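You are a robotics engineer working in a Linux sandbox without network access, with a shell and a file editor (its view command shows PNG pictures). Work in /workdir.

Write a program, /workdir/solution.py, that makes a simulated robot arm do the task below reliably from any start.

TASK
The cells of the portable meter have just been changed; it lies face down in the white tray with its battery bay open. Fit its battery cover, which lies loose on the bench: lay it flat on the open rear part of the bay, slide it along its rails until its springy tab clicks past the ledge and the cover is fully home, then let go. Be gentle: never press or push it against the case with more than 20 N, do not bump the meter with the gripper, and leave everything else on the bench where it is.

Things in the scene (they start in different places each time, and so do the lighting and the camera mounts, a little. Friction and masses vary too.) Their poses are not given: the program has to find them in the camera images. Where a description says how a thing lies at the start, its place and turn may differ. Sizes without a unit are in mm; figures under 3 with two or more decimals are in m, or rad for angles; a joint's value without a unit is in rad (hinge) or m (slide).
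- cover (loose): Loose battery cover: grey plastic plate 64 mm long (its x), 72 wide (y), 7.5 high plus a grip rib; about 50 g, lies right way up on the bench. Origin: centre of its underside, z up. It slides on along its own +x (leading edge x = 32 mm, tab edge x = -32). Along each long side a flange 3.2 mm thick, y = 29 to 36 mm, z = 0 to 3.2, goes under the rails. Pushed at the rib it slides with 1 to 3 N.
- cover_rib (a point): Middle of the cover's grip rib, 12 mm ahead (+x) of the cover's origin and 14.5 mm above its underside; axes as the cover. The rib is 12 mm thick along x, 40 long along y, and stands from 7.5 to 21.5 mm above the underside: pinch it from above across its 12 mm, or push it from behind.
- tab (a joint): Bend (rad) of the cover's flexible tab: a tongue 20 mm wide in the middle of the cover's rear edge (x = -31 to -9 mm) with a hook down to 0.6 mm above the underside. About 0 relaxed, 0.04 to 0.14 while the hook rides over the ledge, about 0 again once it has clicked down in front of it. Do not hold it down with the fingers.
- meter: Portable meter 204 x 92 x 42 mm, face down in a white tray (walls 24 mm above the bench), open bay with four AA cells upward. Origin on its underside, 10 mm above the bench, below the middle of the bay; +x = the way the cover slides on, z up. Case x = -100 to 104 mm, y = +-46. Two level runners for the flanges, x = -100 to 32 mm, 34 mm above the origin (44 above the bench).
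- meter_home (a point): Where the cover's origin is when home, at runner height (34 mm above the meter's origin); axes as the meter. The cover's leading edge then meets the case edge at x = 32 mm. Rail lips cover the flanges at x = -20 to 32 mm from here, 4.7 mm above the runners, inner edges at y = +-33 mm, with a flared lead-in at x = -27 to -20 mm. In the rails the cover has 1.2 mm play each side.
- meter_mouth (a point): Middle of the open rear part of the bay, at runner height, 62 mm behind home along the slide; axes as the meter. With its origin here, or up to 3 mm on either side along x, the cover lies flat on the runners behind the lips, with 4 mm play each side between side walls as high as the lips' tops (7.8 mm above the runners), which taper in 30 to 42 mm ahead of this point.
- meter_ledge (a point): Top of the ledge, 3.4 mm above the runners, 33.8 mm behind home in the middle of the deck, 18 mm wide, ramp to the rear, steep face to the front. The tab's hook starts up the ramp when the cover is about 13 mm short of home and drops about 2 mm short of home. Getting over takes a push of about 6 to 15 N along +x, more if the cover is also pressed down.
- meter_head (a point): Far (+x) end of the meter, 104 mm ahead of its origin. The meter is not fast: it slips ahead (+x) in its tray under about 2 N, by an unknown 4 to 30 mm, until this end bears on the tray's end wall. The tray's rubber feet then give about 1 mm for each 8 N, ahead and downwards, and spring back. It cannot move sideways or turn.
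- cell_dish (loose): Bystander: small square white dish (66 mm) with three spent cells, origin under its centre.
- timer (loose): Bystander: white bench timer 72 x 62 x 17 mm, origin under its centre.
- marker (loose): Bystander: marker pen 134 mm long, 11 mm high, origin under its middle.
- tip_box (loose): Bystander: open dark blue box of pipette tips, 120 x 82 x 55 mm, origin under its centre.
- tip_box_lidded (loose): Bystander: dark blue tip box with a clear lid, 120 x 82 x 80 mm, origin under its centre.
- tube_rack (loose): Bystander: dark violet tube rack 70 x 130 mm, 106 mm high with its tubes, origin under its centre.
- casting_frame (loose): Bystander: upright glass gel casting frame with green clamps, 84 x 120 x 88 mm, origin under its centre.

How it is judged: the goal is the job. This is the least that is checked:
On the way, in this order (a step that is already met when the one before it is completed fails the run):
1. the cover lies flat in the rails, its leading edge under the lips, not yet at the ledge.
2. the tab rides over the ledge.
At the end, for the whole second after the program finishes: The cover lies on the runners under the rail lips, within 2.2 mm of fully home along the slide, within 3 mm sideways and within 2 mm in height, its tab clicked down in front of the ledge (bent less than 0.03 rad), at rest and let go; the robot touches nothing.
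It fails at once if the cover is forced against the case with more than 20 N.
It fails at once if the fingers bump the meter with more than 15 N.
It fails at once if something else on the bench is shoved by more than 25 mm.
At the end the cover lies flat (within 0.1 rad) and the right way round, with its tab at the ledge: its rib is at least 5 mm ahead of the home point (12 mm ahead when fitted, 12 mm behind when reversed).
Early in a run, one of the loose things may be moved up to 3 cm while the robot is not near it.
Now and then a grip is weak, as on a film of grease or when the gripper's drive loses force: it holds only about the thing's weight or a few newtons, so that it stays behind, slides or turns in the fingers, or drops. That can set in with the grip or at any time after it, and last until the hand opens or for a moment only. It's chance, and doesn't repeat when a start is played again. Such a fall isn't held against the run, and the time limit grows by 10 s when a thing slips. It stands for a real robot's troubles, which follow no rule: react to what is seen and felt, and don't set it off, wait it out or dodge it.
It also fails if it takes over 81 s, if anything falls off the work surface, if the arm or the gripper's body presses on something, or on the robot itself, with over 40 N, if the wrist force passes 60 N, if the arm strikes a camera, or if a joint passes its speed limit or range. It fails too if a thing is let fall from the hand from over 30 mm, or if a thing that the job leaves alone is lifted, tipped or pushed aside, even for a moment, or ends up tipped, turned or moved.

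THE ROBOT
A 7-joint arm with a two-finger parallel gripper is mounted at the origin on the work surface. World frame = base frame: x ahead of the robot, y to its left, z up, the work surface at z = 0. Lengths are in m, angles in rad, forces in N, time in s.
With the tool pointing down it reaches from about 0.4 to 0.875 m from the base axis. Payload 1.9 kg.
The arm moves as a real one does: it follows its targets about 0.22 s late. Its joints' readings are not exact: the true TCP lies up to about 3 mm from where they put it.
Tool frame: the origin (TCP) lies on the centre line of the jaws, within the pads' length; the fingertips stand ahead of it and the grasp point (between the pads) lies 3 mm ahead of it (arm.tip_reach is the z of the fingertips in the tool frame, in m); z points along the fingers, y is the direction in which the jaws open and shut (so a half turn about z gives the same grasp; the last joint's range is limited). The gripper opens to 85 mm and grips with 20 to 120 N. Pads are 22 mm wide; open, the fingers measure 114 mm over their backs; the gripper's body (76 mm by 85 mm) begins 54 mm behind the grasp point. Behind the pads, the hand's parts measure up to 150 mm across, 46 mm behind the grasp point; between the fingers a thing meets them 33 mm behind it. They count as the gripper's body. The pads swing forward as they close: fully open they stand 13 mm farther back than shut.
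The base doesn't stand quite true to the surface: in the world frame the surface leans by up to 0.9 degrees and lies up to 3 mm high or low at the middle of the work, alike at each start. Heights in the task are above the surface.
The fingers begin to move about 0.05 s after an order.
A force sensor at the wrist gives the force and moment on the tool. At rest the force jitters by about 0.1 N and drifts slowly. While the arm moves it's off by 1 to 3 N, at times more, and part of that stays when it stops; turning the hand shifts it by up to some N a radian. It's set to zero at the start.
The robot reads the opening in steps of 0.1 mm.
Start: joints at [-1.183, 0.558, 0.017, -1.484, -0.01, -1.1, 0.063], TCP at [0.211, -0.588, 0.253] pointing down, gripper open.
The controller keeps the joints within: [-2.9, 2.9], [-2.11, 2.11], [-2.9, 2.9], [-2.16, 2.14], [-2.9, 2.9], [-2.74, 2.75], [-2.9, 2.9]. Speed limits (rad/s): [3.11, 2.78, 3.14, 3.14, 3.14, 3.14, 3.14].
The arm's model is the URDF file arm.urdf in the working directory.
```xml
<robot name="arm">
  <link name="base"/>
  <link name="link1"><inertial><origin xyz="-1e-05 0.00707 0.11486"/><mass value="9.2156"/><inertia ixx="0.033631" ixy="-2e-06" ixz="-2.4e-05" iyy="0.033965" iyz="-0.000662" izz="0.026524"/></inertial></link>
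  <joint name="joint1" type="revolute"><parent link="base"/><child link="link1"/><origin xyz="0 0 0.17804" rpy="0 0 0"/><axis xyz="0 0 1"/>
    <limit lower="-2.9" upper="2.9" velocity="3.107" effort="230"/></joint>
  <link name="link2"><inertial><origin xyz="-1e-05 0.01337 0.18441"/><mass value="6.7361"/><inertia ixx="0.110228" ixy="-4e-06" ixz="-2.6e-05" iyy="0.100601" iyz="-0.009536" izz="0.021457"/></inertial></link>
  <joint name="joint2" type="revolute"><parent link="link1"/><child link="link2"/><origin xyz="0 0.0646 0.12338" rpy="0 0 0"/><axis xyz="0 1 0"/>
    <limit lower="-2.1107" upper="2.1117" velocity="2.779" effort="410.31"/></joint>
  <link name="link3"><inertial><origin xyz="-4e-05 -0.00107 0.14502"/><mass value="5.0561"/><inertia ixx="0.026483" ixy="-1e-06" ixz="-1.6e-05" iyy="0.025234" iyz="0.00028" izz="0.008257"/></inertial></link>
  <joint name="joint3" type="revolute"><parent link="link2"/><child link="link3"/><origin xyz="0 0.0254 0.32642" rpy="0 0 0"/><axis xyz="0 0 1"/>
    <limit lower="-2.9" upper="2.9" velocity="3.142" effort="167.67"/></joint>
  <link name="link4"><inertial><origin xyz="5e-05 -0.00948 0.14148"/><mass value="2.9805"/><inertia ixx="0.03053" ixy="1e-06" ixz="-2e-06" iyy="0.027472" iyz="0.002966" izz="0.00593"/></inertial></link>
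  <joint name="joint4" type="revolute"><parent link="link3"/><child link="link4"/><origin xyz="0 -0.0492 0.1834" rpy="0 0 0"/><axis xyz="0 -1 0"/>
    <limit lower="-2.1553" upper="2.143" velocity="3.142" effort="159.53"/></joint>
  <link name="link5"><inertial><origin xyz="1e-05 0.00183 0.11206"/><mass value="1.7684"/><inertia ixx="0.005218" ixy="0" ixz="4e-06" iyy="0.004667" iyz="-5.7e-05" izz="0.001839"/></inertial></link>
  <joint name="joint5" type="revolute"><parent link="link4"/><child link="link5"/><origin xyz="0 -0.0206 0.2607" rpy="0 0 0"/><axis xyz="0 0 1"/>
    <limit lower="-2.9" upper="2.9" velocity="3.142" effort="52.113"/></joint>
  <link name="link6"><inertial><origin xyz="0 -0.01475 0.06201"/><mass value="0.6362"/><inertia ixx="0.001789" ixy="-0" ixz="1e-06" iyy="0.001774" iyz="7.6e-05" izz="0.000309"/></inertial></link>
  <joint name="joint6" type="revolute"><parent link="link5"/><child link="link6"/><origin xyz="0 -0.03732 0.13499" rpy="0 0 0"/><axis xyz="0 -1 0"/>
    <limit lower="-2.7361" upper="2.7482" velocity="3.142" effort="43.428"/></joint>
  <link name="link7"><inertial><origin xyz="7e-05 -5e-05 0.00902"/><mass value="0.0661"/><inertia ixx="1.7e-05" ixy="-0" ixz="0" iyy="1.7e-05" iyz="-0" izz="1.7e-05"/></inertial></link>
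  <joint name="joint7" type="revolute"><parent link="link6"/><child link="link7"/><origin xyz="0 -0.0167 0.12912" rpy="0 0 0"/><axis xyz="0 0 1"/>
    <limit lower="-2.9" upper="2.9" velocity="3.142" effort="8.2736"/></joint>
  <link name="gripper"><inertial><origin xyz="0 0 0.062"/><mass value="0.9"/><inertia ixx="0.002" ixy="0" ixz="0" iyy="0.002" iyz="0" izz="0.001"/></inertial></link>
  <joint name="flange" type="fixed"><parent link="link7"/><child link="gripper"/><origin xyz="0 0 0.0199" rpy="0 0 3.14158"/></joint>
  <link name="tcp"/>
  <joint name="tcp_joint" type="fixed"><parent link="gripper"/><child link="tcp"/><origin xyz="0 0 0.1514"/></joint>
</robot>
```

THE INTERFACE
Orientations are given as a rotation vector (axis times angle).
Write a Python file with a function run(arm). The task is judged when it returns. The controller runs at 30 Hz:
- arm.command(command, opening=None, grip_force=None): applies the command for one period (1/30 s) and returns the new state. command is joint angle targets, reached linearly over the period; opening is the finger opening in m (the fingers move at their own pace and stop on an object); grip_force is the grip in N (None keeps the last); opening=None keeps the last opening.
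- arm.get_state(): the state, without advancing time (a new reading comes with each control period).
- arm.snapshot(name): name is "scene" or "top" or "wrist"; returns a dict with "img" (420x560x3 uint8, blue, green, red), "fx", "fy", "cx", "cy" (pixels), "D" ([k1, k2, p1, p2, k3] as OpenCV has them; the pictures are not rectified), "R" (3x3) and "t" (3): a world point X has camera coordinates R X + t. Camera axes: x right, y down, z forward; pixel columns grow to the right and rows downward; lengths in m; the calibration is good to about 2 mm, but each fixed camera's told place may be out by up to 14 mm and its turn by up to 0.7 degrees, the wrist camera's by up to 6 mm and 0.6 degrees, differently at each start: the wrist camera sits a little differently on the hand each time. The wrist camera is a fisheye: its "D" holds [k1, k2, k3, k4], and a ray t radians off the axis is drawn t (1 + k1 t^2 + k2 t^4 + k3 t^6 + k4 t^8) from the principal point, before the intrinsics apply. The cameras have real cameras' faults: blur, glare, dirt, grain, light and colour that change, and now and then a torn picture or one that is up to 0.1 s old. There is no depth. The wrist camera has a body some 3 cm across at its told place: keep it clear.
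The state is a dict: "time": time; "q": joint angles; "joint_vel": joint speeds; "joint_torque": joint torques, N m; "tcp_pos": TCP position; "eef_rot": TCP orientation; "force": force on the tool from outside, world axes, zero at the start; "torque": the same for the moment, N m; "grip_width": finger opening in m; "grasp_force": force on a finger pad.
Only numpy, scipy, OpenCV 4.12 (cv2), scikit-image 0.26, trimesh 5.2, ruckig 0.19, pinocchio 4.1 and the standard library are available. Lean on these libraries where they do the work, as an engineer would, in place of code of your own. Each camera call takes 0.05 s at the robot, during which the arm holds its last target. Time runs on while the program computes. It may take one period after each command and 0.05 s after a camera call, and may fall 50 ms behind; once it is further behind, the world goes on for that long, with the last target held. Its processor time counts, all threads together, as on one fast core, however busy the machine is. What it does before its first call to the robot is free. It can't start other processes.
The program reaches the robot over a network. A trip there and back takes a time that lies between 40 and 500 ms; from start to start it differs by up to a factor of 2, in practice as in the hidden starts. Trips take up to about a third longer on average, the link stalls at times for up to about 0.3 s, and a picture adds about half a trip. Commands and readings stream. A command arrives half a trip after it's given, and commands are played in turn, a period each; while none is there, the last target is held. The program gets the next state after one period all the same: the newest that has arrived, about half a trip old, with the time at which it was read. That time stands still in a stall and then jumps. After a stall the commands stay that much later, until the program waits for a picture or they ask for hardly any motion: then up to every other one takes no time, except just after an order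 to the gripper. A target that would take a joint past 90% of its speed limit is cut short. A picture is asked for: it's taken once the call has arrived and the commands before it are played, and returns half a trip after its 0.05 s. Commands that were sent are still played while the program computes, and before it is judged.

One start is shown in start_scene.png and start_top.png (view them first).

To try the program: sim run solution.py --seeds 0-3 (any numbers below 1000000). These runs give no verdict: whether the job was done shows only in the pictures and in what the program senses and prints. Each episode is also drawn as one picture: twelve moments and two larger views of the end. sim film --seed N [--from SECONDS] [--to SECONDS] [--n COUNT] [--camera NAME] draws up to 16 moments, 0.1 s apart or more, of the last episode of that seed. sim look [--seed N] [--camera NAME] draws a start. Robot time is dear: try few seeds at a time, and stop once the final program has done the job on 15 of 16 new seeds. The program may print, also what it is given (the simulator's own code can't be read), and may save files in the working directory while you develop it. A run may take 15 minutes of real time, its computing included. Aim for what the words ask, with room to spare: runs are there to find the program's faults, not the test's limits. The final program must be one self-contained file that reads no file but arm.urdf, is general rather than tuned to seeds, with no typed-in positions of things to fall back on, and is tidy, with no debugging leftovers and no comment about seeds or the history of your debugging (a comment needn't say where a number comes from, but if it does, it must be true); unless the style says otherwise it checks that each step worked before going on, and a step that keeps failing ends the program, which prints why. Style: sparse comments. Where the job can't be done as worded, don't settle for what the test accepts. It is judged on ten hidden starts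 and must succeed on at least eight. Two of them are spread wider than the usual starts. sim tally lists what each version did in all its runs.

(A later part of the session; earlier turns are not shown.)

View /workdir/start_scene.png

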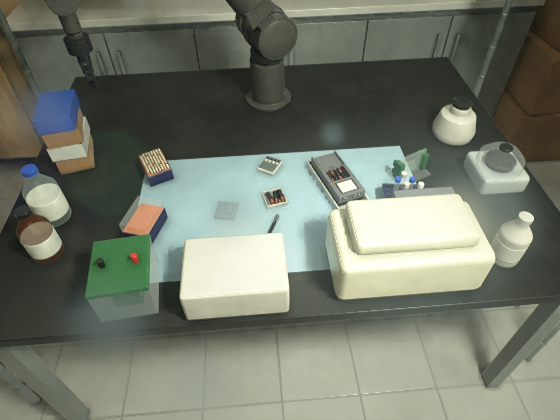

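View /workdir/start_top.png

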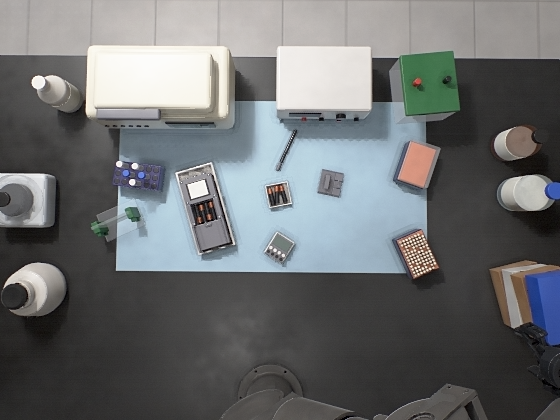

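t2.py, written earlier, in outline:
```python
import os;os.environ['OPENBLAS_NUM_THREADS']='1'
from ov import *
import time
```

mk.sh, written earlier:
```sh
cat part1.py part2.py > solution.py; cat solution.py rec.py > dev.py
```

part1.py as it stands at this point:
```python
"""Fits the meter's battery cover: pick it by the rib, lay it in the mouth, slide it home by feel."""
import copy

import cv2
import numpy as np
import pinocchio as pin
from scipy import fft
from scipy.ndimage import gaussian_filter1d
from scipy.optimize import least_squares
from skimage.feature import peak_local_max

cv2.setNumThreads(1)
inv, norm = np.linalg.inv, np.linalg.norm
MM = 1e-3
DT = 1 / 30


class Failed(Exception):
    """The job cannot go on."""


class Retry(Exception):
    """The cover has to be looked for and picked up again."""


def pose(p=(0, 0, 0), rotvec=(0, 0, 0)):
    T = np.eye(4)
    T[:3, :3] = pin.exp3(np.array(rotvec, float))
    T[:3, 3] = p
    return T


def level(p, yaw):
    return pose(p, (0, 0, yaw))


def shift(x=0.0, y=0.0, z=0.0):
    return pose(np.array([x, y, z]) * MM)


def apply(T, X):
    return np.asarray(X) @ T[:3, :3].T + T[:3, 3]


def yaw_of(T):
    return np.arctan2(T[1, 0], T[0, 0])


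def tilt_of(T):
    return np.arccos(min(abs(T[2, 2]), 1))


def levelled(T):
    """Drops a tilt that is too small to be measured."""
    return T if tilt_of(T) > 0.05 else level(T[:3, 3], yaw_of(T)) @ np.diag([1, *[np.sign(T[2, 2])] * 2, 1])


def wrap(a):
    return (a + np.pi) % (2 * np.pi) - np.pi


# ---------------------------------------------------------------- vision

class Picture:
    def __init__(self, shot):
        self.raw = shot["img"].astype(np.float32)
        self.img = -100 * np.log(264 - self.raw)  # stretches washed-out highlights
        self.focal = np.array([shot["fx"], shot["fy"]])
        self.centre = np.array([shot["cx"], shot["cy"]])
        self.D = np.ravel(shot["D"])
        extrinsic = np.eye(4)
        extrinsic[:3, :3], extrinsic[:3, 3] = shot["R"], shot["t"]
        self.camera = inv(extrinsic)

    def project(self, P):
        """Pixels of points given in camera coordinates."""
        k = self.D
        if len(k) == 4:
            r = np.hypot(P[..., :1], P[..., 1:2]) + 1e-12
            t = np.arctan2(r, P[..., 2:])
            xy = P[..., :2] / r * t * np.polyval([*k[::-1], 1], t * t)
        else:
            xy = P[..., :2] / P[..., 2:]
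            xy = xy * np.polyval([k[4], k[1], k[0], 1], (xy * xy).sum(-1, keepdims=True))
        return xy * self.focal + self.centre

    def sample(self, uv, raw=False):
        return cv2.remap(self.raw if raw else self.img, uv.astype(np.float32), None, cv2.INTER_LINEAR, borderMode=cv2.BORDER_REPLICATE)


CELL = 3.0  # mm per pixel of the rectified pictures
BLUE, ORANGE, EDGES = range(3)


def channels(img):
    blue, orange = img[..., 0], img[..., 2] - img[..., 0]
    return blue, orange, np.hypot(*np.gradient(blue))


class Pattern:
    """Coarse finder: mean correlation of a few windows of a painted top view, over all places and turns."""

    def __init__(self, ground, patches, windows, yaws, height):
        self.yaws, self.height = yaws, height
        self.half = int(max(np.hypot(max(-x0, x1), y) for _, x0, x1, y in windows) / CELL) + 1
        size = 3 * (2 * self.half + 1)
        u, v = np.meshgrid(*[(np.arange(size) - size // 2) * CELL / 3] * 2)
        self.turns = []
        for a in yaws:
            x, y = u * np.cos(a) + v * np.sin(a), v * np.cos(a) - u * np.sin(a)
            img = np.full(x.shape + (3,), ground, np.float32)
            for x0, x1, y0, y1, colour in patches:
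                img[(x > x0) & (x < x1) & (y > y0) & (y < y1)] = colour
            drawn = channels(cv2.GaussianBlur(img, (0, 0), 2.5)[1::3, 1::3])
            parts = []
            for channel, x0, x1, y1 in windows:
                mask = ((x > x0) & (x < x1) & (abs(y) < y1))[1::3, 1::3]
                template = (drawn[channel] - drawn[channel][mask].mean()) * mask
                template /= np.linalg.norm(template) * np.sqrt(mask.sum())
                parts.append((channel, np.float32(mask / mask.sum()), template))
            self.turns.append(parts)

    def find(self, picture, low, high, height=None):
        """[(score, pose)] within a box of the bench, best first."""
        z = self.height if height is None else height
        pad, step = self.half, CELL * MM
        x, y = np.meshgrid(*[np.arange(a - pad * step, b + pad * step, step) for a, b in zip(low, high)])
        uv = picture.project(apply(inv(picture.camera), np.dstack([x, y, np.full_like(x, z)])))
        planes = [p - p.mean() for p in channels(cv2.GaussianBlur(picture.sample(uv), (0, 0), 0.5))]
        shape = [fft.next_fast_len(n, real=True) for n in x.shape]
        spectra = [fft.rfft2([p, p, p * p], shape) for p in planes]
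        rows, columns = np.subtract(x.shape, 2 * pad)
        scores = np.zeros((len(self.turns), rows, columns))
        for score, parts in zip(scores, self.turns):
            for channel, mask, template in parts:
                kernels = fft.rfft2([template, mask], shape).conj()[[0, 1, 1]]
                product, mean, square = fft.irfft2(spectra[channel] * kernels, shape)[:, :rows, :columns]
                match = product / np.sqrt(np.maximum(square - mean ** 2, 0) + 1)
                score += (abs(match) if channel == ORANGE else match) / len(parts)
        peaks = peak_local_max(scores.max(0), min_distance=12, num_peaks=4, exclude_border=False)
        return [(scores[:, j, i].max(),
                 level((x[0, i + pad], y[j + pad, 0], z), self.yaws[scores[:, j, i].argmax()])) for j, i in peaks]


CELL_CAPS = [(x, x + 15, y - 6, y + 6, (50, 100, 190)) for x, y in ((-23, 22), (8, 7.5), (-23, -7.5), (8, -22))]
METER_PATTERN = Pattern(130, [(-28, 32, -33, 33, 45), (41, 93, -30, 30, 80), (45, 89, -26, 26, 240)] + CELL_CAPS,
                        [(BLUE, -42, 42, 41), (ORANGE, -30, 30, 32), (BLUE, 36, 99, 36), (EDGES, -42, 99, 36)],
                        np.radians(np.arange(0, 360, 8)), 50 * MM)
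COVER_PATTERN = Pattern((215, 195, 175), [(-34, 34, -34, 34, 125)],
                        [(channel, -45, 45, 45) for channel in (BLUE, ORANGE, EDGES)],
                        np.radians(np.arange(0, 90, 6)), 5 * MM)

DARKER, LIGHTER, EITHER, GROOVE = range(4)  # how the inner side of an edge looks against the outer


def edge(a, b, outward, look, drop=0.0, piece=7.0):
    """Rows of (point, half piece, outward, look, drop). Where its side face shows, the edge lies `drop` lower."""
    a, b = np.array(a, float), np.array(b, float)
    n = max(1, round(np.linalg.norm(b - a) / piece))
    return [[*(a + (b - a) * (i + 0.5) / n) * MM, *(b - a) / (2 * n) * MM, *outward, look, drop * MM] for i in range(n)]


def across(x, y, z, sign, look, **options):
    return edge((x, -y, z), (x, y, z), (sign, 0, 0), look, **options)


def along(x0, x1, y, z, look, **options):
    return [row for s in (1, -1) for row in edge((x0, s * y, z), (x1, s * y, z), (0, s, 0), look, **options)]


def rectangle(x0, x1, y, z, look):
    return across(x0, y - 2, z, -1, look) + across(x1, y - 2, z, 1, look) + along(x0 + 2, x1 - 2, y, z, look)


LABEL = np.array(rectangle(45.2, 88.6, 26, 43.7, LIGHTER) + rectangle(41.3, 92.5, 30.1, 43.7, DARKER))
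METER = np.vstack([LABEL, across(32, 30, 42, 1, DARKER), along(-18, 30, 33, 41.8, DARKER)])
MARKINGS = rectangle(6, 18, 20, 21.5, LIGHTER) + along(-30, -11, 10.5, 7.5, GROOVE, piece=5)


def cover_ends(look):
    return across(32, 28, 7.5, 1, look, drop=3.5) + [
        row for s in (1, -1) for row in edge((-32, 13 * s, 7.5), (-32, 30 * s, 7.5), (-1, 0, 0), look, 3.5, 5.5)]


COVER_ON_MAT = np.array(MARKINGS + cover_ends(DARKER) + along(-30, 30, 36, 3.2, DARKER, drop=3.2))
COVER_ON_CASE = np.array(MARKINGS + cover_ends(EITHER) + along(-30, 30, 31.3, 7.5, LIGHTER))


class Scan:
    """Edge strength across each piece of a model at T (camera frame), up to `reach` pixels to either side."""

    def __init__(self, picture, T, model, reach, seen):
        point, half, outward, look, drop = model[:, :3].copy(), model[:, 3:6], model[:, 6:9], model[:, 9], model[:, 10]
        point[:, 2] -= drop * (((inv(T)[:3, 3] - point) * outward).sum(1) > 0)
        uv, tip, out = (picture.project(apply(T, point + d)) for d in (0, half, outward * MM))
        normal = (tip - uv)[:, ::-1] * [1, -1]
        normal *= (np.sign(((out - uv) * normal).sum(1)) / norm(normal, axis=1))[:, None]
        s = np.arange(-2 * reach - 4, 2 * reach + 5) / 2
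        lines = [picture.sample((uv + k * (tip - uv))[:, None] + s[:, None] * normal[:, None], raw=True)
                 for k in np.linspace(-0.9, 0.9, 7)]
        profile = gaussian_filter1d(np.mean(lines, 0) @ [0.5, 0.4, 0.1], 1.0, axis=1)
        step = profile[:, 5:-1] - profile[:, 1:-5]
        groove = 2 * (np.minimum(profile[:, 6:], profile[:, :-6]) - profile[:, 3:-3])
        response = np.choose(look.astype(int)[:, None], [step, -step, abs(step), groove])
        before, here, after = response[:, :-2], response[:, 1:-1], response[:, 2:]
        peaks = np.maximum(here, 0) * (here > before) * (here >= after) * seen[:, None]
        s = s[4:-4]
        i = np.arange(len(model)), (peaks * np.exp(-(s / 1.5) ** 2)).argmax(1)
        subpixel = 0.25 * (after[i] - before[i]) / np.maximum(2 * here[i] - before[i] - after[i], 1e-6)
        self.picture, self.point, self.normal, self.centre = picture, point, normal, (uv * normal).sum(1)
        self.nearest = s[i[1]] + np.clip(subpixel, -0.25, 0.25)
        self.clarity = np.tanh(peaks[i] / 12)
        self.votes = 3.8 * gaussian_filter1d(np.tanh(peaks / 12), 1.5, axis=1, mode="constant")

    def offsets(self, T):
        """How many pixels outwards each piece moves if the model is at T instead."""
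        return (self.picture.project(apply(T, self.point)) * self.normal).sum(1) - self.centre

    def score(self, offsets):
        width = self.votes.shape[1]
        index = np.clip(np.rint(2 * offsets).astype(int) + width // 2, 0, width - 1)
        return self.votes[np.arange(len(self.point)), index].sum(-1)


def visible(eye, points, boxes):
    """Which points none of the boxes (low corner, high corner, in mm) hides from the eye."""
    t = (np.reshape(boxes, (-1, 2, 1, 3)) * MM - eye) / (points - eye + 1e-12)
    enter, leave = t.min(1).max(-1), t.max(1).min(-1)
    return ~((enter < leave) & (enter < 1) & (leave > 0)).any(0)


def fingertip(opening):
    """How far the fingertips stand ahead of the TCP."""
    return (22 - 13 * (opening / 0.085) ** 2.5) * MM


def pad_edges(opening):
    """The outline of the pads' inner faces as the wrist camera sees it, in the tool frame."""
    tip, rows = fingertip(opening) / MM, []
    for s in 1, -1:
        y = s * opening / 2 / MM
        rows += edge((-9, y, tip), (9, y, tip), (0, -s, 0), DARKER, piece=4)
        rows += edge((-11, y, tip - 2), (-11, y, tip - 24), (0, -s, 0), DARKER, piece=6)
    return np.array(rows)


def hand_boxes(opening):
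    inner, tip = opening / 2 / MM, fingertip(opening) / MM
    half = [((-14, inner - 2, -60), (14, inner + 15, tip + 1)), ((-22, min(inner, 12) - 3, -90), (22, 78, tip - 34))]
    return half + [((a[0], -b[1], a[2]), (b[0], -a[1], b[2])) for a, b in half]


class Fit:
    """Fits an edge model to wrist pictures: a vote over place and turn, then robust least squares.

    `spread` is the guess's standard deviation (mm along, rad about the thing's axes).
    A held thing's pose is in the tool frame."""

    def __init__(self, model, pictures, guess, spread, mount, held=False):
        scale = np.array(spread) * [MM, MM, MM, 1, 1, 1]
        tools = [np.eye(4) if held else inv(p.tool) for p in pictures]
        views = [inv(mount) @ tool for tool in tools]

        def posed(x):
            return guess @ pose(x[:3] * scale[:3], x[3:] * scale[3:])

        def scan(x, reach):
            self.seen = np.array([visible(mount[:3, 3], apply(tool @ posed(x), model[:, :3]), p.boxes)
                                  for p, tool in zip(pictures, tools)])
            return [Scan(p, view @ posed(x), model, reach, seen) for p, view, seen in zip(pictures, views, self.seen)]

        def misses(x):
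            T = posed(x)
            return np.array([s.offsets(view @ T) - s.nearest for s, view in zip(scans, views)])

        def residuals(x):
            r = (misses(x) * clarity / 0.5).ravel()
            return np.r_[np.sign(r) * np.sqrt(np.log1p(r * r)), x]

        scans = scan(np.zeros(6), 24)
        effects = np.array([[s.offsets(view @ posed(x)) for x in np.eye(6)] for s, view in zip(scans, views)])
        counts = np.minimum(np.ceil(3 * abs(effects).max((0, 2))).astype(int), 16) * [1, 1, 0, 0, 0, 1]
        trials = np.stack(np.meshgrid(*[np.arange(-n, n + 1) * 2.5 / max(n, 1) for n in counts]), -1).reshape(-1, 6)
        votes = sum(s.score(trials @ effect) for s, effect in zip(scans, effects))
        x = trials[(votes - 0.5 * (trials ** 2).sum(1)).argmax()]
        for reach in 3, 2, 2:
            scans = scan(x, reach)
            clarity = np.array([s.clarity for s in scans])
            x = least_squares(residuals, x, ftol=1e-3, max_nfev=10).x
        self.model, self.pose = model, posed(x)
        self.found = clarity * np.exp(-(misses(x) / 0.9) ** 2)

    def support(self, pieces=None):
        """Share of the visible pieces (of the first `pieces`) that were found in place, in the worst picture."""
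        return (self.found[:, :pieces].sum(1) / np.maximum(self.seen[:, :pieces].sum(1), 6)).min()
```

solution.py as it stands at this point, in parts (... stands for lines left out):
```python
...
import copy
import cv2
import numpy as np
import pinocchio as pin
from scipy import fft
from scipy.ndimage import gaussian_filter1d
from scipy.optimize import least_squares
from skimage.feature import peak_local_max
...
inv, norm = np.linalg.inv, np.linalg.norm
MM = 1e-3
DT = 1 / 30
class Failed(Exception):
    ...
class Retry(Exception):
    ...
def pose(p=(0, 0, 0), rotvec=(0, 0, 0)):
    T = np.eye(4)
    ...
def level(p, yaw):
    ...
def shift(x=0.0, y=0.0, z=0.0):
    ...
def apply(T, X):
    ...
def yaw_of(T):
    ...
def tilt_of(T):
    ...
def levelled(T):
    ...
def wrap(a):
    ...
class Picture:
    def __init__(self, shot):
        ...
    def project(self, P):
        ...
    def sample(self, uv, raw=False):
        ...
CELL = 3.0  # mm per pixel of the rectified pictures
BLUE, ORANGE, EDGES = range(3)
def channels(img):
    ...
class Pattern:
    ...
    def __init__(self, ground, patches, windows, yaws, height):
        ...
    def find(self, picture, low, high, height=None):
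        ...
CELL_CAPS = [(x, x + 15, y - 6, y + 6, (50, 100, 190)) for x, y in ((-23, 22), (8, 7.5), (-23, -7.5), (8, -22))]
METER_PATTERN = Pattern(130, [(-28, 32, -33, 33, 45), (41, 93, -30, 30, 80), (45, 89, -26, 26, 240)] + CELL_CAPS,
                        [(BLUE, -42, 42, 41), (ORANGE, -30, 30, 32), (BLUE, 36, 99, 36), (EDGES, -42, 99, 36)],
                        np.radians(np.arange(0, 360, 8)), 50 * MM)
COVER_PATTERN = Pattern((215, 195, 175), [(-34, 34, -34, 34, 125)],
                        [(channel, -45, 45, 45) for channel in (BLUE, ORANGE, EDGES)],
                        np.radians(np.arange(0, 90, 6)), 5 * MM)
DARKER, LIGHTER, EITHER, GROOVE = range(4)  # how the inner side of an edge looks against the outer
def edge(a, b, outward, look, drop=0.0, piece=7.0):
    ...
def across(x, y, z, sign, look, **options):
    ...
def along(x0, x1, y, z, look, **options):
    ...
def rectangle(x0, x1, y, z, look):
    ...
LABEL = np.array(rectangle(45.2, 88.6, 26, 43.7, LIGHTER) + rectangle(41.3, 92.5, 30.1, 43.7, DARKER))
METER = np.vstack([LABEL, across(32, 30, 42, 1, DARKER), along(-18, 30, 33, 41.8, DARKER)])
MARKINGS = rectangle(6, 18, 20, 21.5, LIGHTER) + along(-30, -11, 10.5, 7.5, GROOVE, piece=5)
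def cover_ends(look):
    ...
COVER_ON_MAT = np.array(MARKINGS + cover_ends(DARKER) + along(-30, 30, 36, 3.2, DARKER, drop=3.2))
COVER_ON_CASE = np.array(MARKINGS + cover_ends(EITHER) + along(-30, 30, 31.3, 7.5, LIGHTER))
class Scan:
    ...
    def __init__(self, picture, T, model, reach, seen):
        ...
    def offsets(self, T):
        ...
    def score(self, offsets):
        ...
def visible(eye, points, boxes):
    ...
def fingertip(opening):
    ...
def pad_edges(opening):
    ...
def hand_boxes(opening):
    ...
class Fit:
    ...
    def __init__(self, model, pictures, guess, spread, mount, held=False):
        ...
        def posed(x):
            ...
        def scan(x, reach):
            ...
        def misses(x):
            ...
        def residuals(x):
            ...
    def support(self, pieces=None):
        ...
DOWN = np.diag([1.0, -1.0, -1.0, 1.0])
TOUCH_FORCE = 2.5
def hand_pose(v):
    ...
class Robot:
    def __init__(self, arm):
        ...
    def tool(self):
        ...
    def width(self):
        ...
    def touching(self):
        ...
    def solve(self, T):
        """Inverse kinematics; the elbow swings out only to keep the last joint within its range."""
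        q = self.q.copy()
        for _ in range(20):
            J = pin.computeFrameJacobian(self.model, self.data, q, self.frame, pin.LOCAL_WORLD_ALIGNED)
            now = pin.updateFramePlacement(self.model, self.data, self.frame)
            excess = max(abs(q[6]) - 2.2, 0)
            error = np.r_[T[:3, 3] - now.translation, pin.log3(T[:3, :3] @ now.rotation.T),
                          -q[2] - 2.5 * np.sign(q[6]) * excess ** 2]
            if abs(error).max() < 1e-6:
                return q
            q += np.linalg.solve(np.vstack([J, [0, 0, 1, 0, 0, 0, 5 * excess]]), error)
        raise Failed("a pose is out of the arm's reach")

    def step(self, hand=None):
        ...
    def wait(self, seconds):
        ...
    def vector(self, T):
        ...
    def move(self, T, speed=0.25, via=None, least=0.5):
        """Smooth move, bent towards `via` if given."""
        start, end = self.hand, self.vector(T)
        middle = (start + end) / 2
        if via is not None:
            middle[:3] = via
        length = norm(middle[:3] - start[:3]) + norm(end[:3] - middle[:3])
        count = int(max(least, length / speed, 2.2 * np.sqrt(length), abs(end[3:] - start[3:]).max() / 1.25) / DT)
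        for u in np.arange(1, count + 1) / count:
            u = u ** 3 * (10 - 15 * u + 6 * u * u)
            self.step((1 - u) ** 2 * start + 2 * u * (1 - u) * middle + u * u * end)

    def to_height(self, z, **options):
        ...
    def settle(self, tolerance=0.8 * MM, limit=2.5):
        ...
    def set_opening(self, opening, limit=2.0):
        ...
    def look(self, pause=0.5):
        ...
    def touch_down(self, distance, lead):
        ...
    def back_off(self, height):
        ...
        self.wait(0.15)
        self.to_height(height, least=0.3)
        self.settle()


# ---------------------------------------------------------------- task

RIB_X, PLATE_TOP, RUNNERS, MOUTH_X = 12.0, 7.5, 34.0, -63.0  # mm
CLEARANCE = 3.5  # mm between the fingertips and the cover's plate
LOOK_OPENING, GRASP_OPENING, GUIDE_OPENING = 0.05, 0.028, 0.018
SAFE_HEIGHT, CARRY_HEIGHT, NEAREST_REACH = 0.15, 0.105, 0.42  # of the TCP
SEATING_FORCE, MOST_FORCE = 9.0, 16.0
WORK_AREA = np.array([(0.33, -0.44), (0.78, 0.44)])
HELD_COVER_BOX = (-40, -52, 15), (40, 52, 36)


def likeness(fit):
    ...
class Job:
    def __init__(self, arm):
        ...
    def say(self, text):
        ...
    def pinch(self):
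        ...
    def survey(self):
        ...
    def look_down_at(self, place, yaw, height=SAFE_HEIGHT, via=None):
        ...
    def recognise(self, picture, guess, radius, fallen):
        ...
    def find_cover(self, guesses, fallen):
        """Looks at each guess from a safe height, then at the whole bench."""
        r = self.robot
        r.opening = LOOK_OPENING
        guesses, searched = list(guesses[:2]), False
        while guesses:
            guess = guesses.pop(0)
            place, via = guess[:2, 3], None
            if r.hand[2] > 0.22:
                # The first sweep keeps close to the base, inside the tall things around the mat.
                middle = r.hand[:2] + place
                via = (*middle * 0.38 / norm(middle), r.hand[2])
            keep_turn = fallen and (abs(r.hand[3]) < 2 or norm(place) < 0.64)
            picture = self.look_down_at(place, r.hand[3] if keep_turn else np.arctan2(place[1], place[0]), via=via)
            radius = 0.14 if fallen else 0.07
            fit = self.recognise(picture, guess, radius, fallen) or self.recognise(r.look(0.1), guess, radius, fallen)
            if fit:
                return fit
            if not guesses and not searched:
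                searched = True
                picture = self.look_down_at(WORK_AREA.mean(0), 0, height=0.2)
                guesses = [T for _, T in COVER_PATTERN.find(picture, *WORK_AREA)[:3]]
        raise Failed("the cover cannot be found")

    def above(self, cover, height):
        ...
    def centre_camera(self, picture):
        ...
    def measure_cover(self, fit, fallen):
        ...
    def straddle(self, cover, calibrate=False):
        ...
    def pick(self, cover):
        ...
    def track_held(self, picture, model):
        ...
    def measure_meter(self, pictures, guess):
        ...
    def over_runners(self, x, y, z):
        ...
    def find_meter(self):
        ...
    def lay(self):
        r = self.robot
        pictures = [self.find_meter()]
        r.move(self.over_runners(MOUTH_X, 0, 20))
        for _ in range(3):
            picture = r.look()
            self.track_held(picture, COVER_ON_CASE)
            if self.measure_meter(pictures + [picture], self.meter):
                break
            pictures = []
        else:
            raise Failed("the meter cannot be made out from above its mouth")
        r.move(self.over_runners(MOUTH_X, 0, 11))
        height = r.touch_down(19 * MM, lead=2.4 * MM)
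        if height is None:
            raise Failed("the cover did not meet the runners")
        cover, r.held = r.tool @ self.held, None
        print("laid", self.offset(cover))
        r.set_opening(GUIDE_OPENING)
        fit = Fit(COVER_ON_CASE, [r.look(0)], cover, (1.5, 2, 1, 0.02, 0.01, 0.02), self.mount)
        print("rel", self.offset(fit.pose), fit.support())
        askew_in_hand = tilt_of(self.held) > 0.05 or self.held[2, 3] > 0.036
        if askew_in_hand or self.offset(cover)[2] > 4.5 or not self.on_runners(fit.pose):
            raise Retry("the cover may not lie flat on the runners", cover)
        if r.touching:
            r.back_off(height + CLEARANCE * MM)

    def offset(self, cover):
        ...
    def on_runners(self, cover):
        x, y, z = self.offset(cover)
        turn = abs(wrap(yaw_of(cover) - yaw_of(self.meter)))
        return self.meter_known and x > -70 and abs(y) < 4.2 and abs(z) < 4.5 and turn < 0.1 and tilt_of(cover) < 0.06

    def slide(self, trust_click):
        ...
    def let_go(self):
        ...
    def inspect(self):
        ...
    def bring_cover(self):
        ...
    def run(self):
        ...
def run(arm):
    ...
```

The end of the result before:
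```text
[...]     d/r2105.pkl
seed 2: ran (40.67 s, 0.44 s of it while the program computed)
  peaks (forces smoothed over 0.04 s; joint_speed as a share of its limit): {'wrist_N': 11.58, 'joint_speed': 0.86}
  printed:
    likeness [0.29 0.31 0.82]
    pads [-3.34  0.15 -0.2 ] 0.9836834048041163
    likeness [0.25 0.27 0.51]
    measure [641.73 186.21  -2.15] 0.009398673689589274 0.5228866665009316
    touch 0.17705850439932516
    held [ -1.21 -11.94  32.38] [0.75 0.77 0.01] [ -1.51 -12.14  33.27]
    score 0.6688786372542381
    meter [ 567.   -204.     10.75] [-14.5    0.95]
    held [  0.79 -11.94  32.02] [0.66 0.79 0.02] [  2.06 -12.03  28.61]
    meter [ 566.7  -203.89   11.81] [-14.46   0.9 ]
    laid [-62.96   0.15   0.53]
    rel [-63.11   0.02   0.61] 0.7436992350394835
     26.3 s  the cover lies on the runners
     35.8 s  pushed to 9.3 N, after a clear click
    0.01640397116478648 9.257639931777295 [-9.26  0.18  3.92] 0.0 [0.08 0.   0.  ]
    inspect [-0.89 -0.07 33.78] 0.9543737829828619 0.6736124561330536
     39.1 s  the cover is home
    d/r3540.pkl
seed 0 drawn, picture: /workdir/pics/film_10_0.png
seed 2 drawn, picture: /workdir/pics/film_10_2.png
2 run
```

```bash
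cd /workdir; python - <<'E'
from t2 import *
for f in 'd/r2105.pkl','d/r3540.pkl','d/r693.pkl':
  pics,log,C,t,P,F,W=load(f);i=np.where((W>.017)&(W<.019)&(t>20))[0];print(f,P[i[len(i)//2]]*1e3)
P,H=pics_of('d/r2105.pkl');m=shift(0,-1.3,-3.04)@H
M=level((.6021,-.1973,.0176),-.3)
for k in 5,6,7:P[k].boxes+=[HELD_COVER_BOX]
for ks in [5],[6],[7],[5,6],[5,7],[8]:
  for mod in (METER,LABEL,METER[len(LABEL):]) if ks!=[8] else (LABEL,):
    g=Fit(mod,[P[k] for k in ks],M@shift(9*(ks==[8])),(4,4,6,.01,.01,.04),m);print(ks,g.pose[:3,3]*1e3,pin.log3(M[:3,:3].T@g.pose[:3,:3])*1e3,round(g.support(),2))
E
python plot.py d/r2105.pkl 10-17 23-29.5 28-39
```

View /workdir/m.png

```text
d/r2105.pkl [ 568.83 -184.15   78.74]
d/r3540.pkl [ 529.55 -195.55   78.42]
d/r693.pkl [ 564.77 -188.33   79.18]
[5] [ 601.99 -197.21   18.03] [-0.34  0.18  0.85] 0.98
[5] [ 601.58 -197.53   18.44] [-0.1  -1.08  5.52] 0.99
[5] [ 602.38 -197.23   17.79] [-0.02  0.03  1.82] 1.0
[6] [ 599.77 -197.56   20.68] [-0.09 -5.71  2.64] 0.93
[6] [ 598.87 -197.75   21.55] [ 0.43 -5.96  6.27] 0.94
[6] [ 601.87 -197.37   17.29] [-0.25  0.01  5.46] 0.99
[7] [ 599.5  -197.53   20.02] [ 1.21 -6.44  4.93] 0.91
[7] [ 598.81 -197.45   20.63] [ 1.5  -6.89  4.58] 0.91
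[7] [ 601.84 -197.53   17.17] [-0.44  0.18 -1.22] 0.96
[5, 6] [ 602.12 -197.33   17.66] [ -0.86 -10.88  -0.44] 0.9
[5, 6] [ 601.57 -197.75   18.21] [  0.3  -10.91   6.54] 0.9
[5, 6] [ 602.91 -197.23   15.67] [-0.37  0.43  3.25] 0.99
[5, 7] [ 602.61 -197.32   16.8 ] [  2.59 -13.59   1.45] 0.88
[5, 7] [ 602.09 -197.55   17.42] [  3.06 -11.5    5.56] 0.87
[5, 7] [ 603.26 -197.32   14.84] [-0.63  0.54  0.85] 0.94
[8] [ 610.77 -200.03   15.42] [ 0.77 -0.87  9.64] 0.99
```

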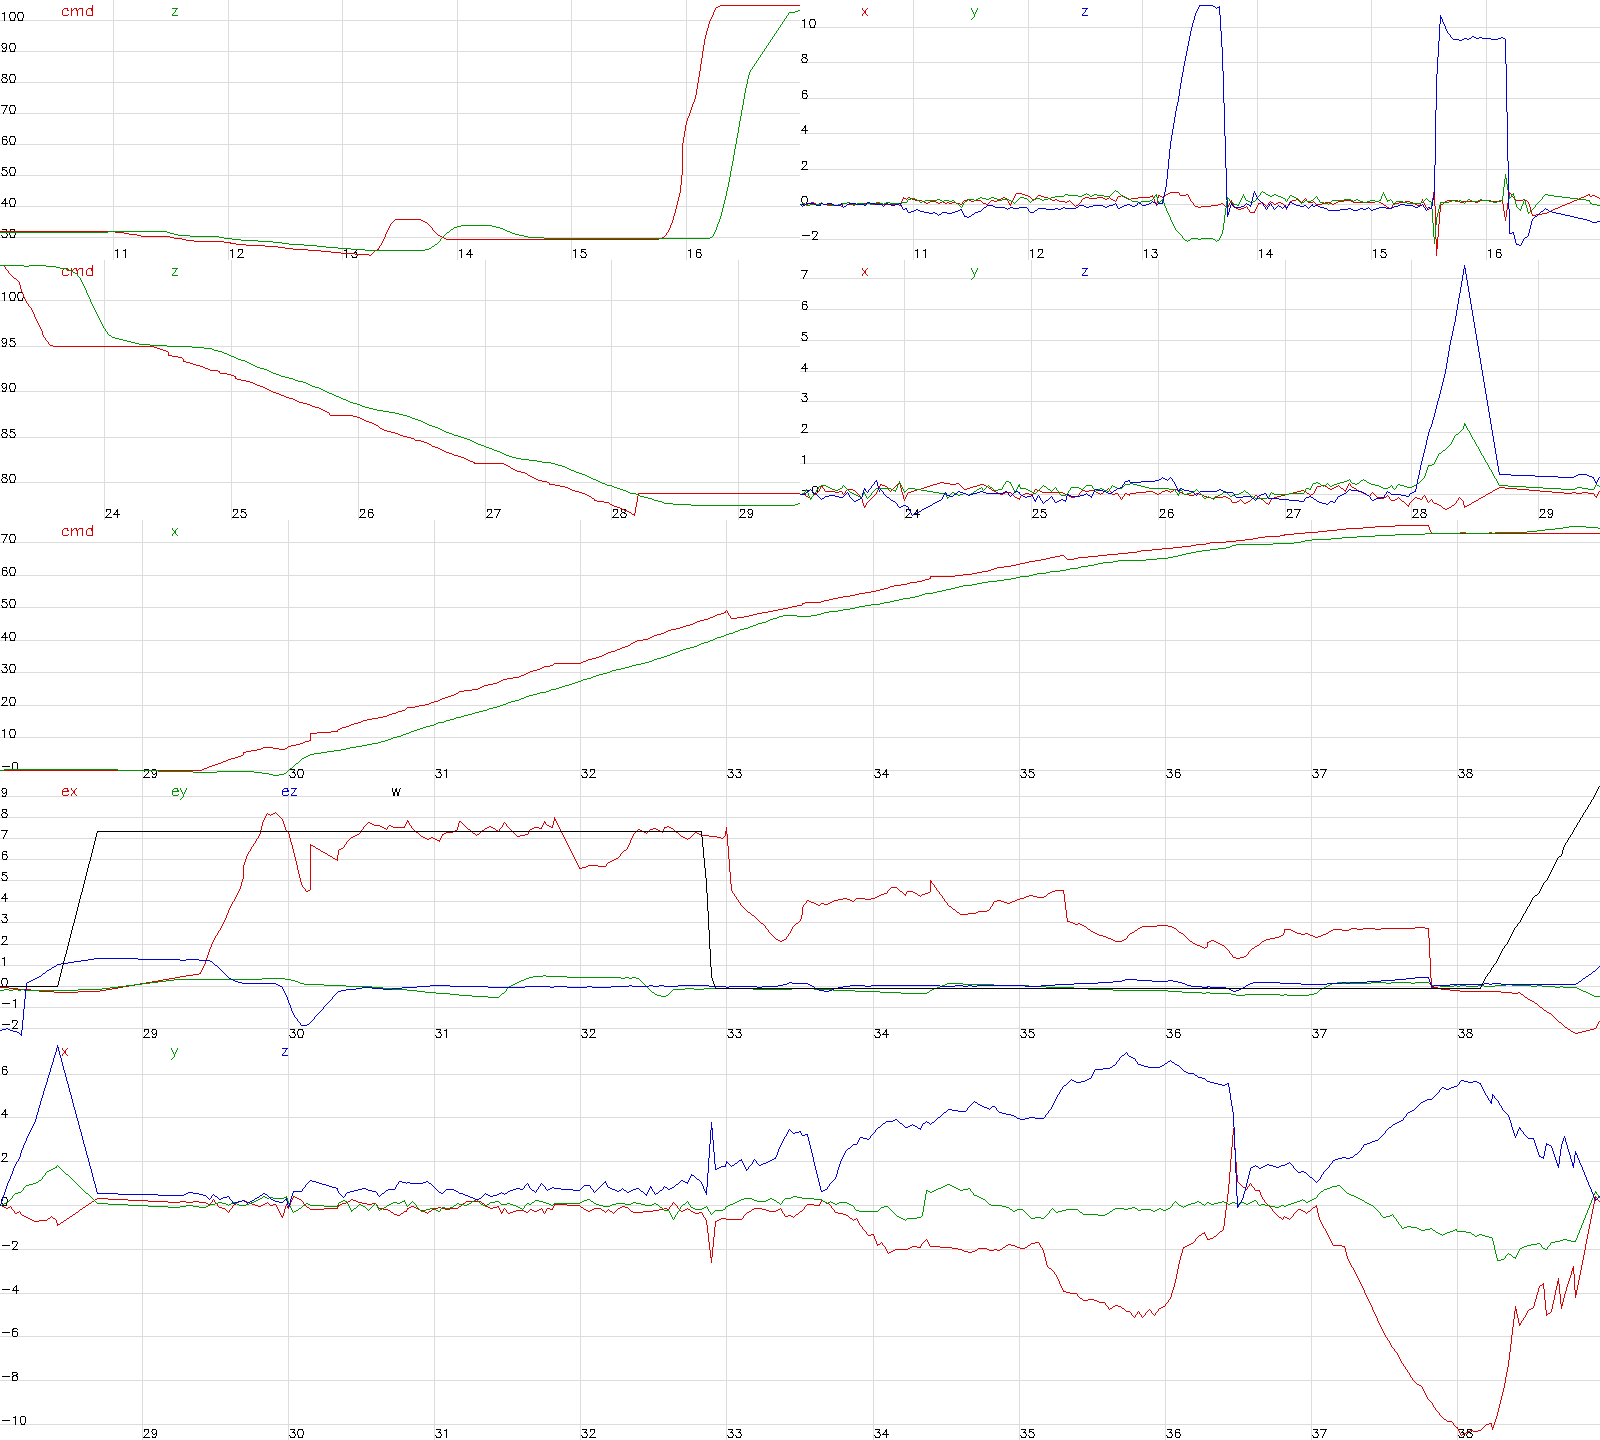

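```bash
cd /workdir; python - <<'E'
s=open('part1.py').read()
def rep(a,b):
    global s
    assert a in s,a
    s=s.replace(a,b)
rep("x[3:] * scale[3:])","x[3:6] * scale[3:])")
rep("s.offsets(view @ T) - s.nearest for","s.offsets(view @ T) + x[6] * bloom - s.nearest for")
rep("        def posed(x):","        bloom = 0.4 * np.choose(model[:, 9].astype(int), [-1, 1, 0, 0])  # pixels by which light areas may swell\n\n        def posed(x):")
rep("x = trials[(votes - 0.5 * (trials ** 2).sum(1)).argmax()]","x = np.r_[trials[(votes - 0.5 * (trials ** 2).sum(1)).argmax()], 0]")
open('part1.py','w').write(s)
s=open('part2.py').read()
rep('''                middle = r.hand[:2] + place
                via = (*middle * 0.38 / norm(middle), r.hand[2])''','''                middle = (r.hand[:2] + place) / 2
                via = (*middle * (2 * 0.49 / norm(middle) - 1), r.hand[2])''')
rep("0.105, 0.42 ","0.105, 0.45 ")
rep("max() / 1.25)","max() / 1.1)")
rep("abs(z) < 4.5 and turn","-8 < z < 4.5 and turn")
rep("r.touch_down(19 * MM, lead=2.4","r.touch_down(22 * MM, lead=2.4")
rep("34.0, -63.0","34.0, -62.5")
rep('''            if abs(error).max() < 1e-6:
                return q''','''            if abs(error).max() < 1e-6 and np.all(abs(q) < self.model.upperPositionLimit - 0.005):
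                return q''')
open('part2.py','w').write(s)
E
sh mk.sh; python - <<'E'
from t2 import *
import solution
for f,tz in (('d/r2105.pkl',78.74),('d/r3540.pkl',78.42),('d/r693.pkl',79.2)):
  P,H=pics_of(f);pics,log,C,t,Pp,F,W=load(f);zt=Pp[(W>.027)&(W<.029)&(t<17),2].min()*1e3-21.2-7.5
  out=[]
  for k in 2,3:
    x=P[k].camera[:2,3];s,T=COVER_PATTERN.find(P[k],x-.09,x+.09)[0]
    g=max([Fit(COVER_ON_MAT,[P[k]],T@level((0,0,-.005),j*np.pi/2),(3,3,5,.01,.01,.04),H) for j in range(4)],key=likeness);out+=[g.pose[2,3]*1e3-zt];print(likeness(g))
  x=P[5].camera[:2,3];s,M=METER_PATTERN.find(P[5],x-.1,x+.1)[0]
  for k in 5,6:P[k].boxes+=[HELD_COVER_BOX]
  for ks in [5],[6],[5,6]:
    g=Fit(METER,[P[k] for k in ks],M@shift(z=-40),(4,4,6,.01,.01,.04),H);out+=[g.pose[2,3]*1e3+34+32.3-tz]
  print(np.array(out))
pics,log,*_=load('d/r693.pkl')
class A:
    def get_state(s):return log[0][2]
    def command(s,q,**k):Q.append(q);return log[0][2]
for p in [(.41,.29),(.45,.08),(.42,-.3),(.7,.3),(.7,-.3),(.45,.4)]:
  for y in 1.6,-1.6,3.1,-3.1:
    Q=[];j=Job(A());r=j.robot;j.mount=H;r.look=lambda *a:None;p=np.array(p);mid=(r.hand[:2]+p)/2
    try:
        j.look_down_at(p,np.arctan2(p[1],p[0]),via=(*mid*(.98/norm(mid)-1),.253));r.move(level((*p,.135),y)@DOWN);r.move(level((*p,.03),y)@DOWN);r.to_height(.105);r.move(level((.52,-0.2*np.sign(p[1]),.11),-1.57*np.sign(y))@DOWN);r.move(level((.47,-0.15*np.sign(p[1]),.08),-1.57*np.sign(y))@DOWN)
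    except Failed as e:print(e,r.hand)
    Q=np.array(Q);print(p,y,abs(Q).max(0)[[3,6]],(abs(np.diff(Q,axis=0)).max(0)*30/3.14).max())
E
```

```text
0.7477774798553556
0.7468029765803708
[-1.37 -1.35  1.97  3.98  1.75]
0.8712747609104028
0.6111638009073865
[ 0.23 -2.59 -1.64 -1.4  -0.31]
0.7107125055087677
0.6280567466065388
[ 1.39  0.04 -2.82 -0.11 -2.09]
[0.41 0.29] 1.6 [2.11 1.33] 0.7021053973520819
[0.41 0.29] -1.6 [2.11 2.27] 0.8846290456494847
[0.41 0.29] 3.1 [2.11 2.37] 0.6744149582070494
[0.41 0.29] -3.1 [2.11 2.41] 0.6665614637160158
[0.45 0.08] 1.6 [2.11 1.35] 0.6867492959994407
[0.45 0.08] -1.6 [2.11 1.88] 0.7783842062993318
a pose is out of the arm's reach [0.45 0.08 0.14 2.95 0.   0.  ]
[0.45 0.08] 3.1 [2.13 2.52] 0.6710079159687338
a pose is out of the arm's reach [0.45 0.08 0.14 2.96 0.   0.  ]
[0.45 0.08] -3.1 [2.14 2.52] 0.6644398318075729
[ 0.42 -0.3 ] 1.6 [2.07 2.15] 0.8829355513305203
[ 0.42 -0.3 ] -1.6 [2.07 1.19] 0.6457715011494652
[ 0.42 -0.3 ] 3.1 [2.07 2.48] 0.6551377345271842
[ 0.42 -0.3 ] -3.1 [2.07 2.44] 0.6524501288973872
[0.7 0.3] 1.6 [2.   1.33] 0.6805058388511289
[0.7 0.3] -1.6 [2.   2.05] 0.8226571280450813
[0.7 0.3] 3.1 [2.   2.52] 0.667062685396594
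[0.7 0.3] -3.1 [2.   2.56] 0.669145368318786
[ 0.7 -0.3] 1.6 [2. 2.] 0.8306361356079108
[ 0.7 -0.3] -1.6 [2.   1.24] 0.654232020687795
[ 0.7 -0.3] 3.1 [2.   2.61] 0.6579076217563538
[ 0.7 -0.3] -3.1 [2.   2.57] 0.6555171305019185
[0.45 0.4 ] 1.6 [2.   1.33] 0.704290468230596
[0.45 0.4 ] -1.6 [2.   2.35] 0.9123616226595868
[0.45 0.4 ] 3.1 [2.  2.3] 0.6728764941566995
[0.45 0.4 ] -3.1 [2.   2.36] 0.6750754289494102
```

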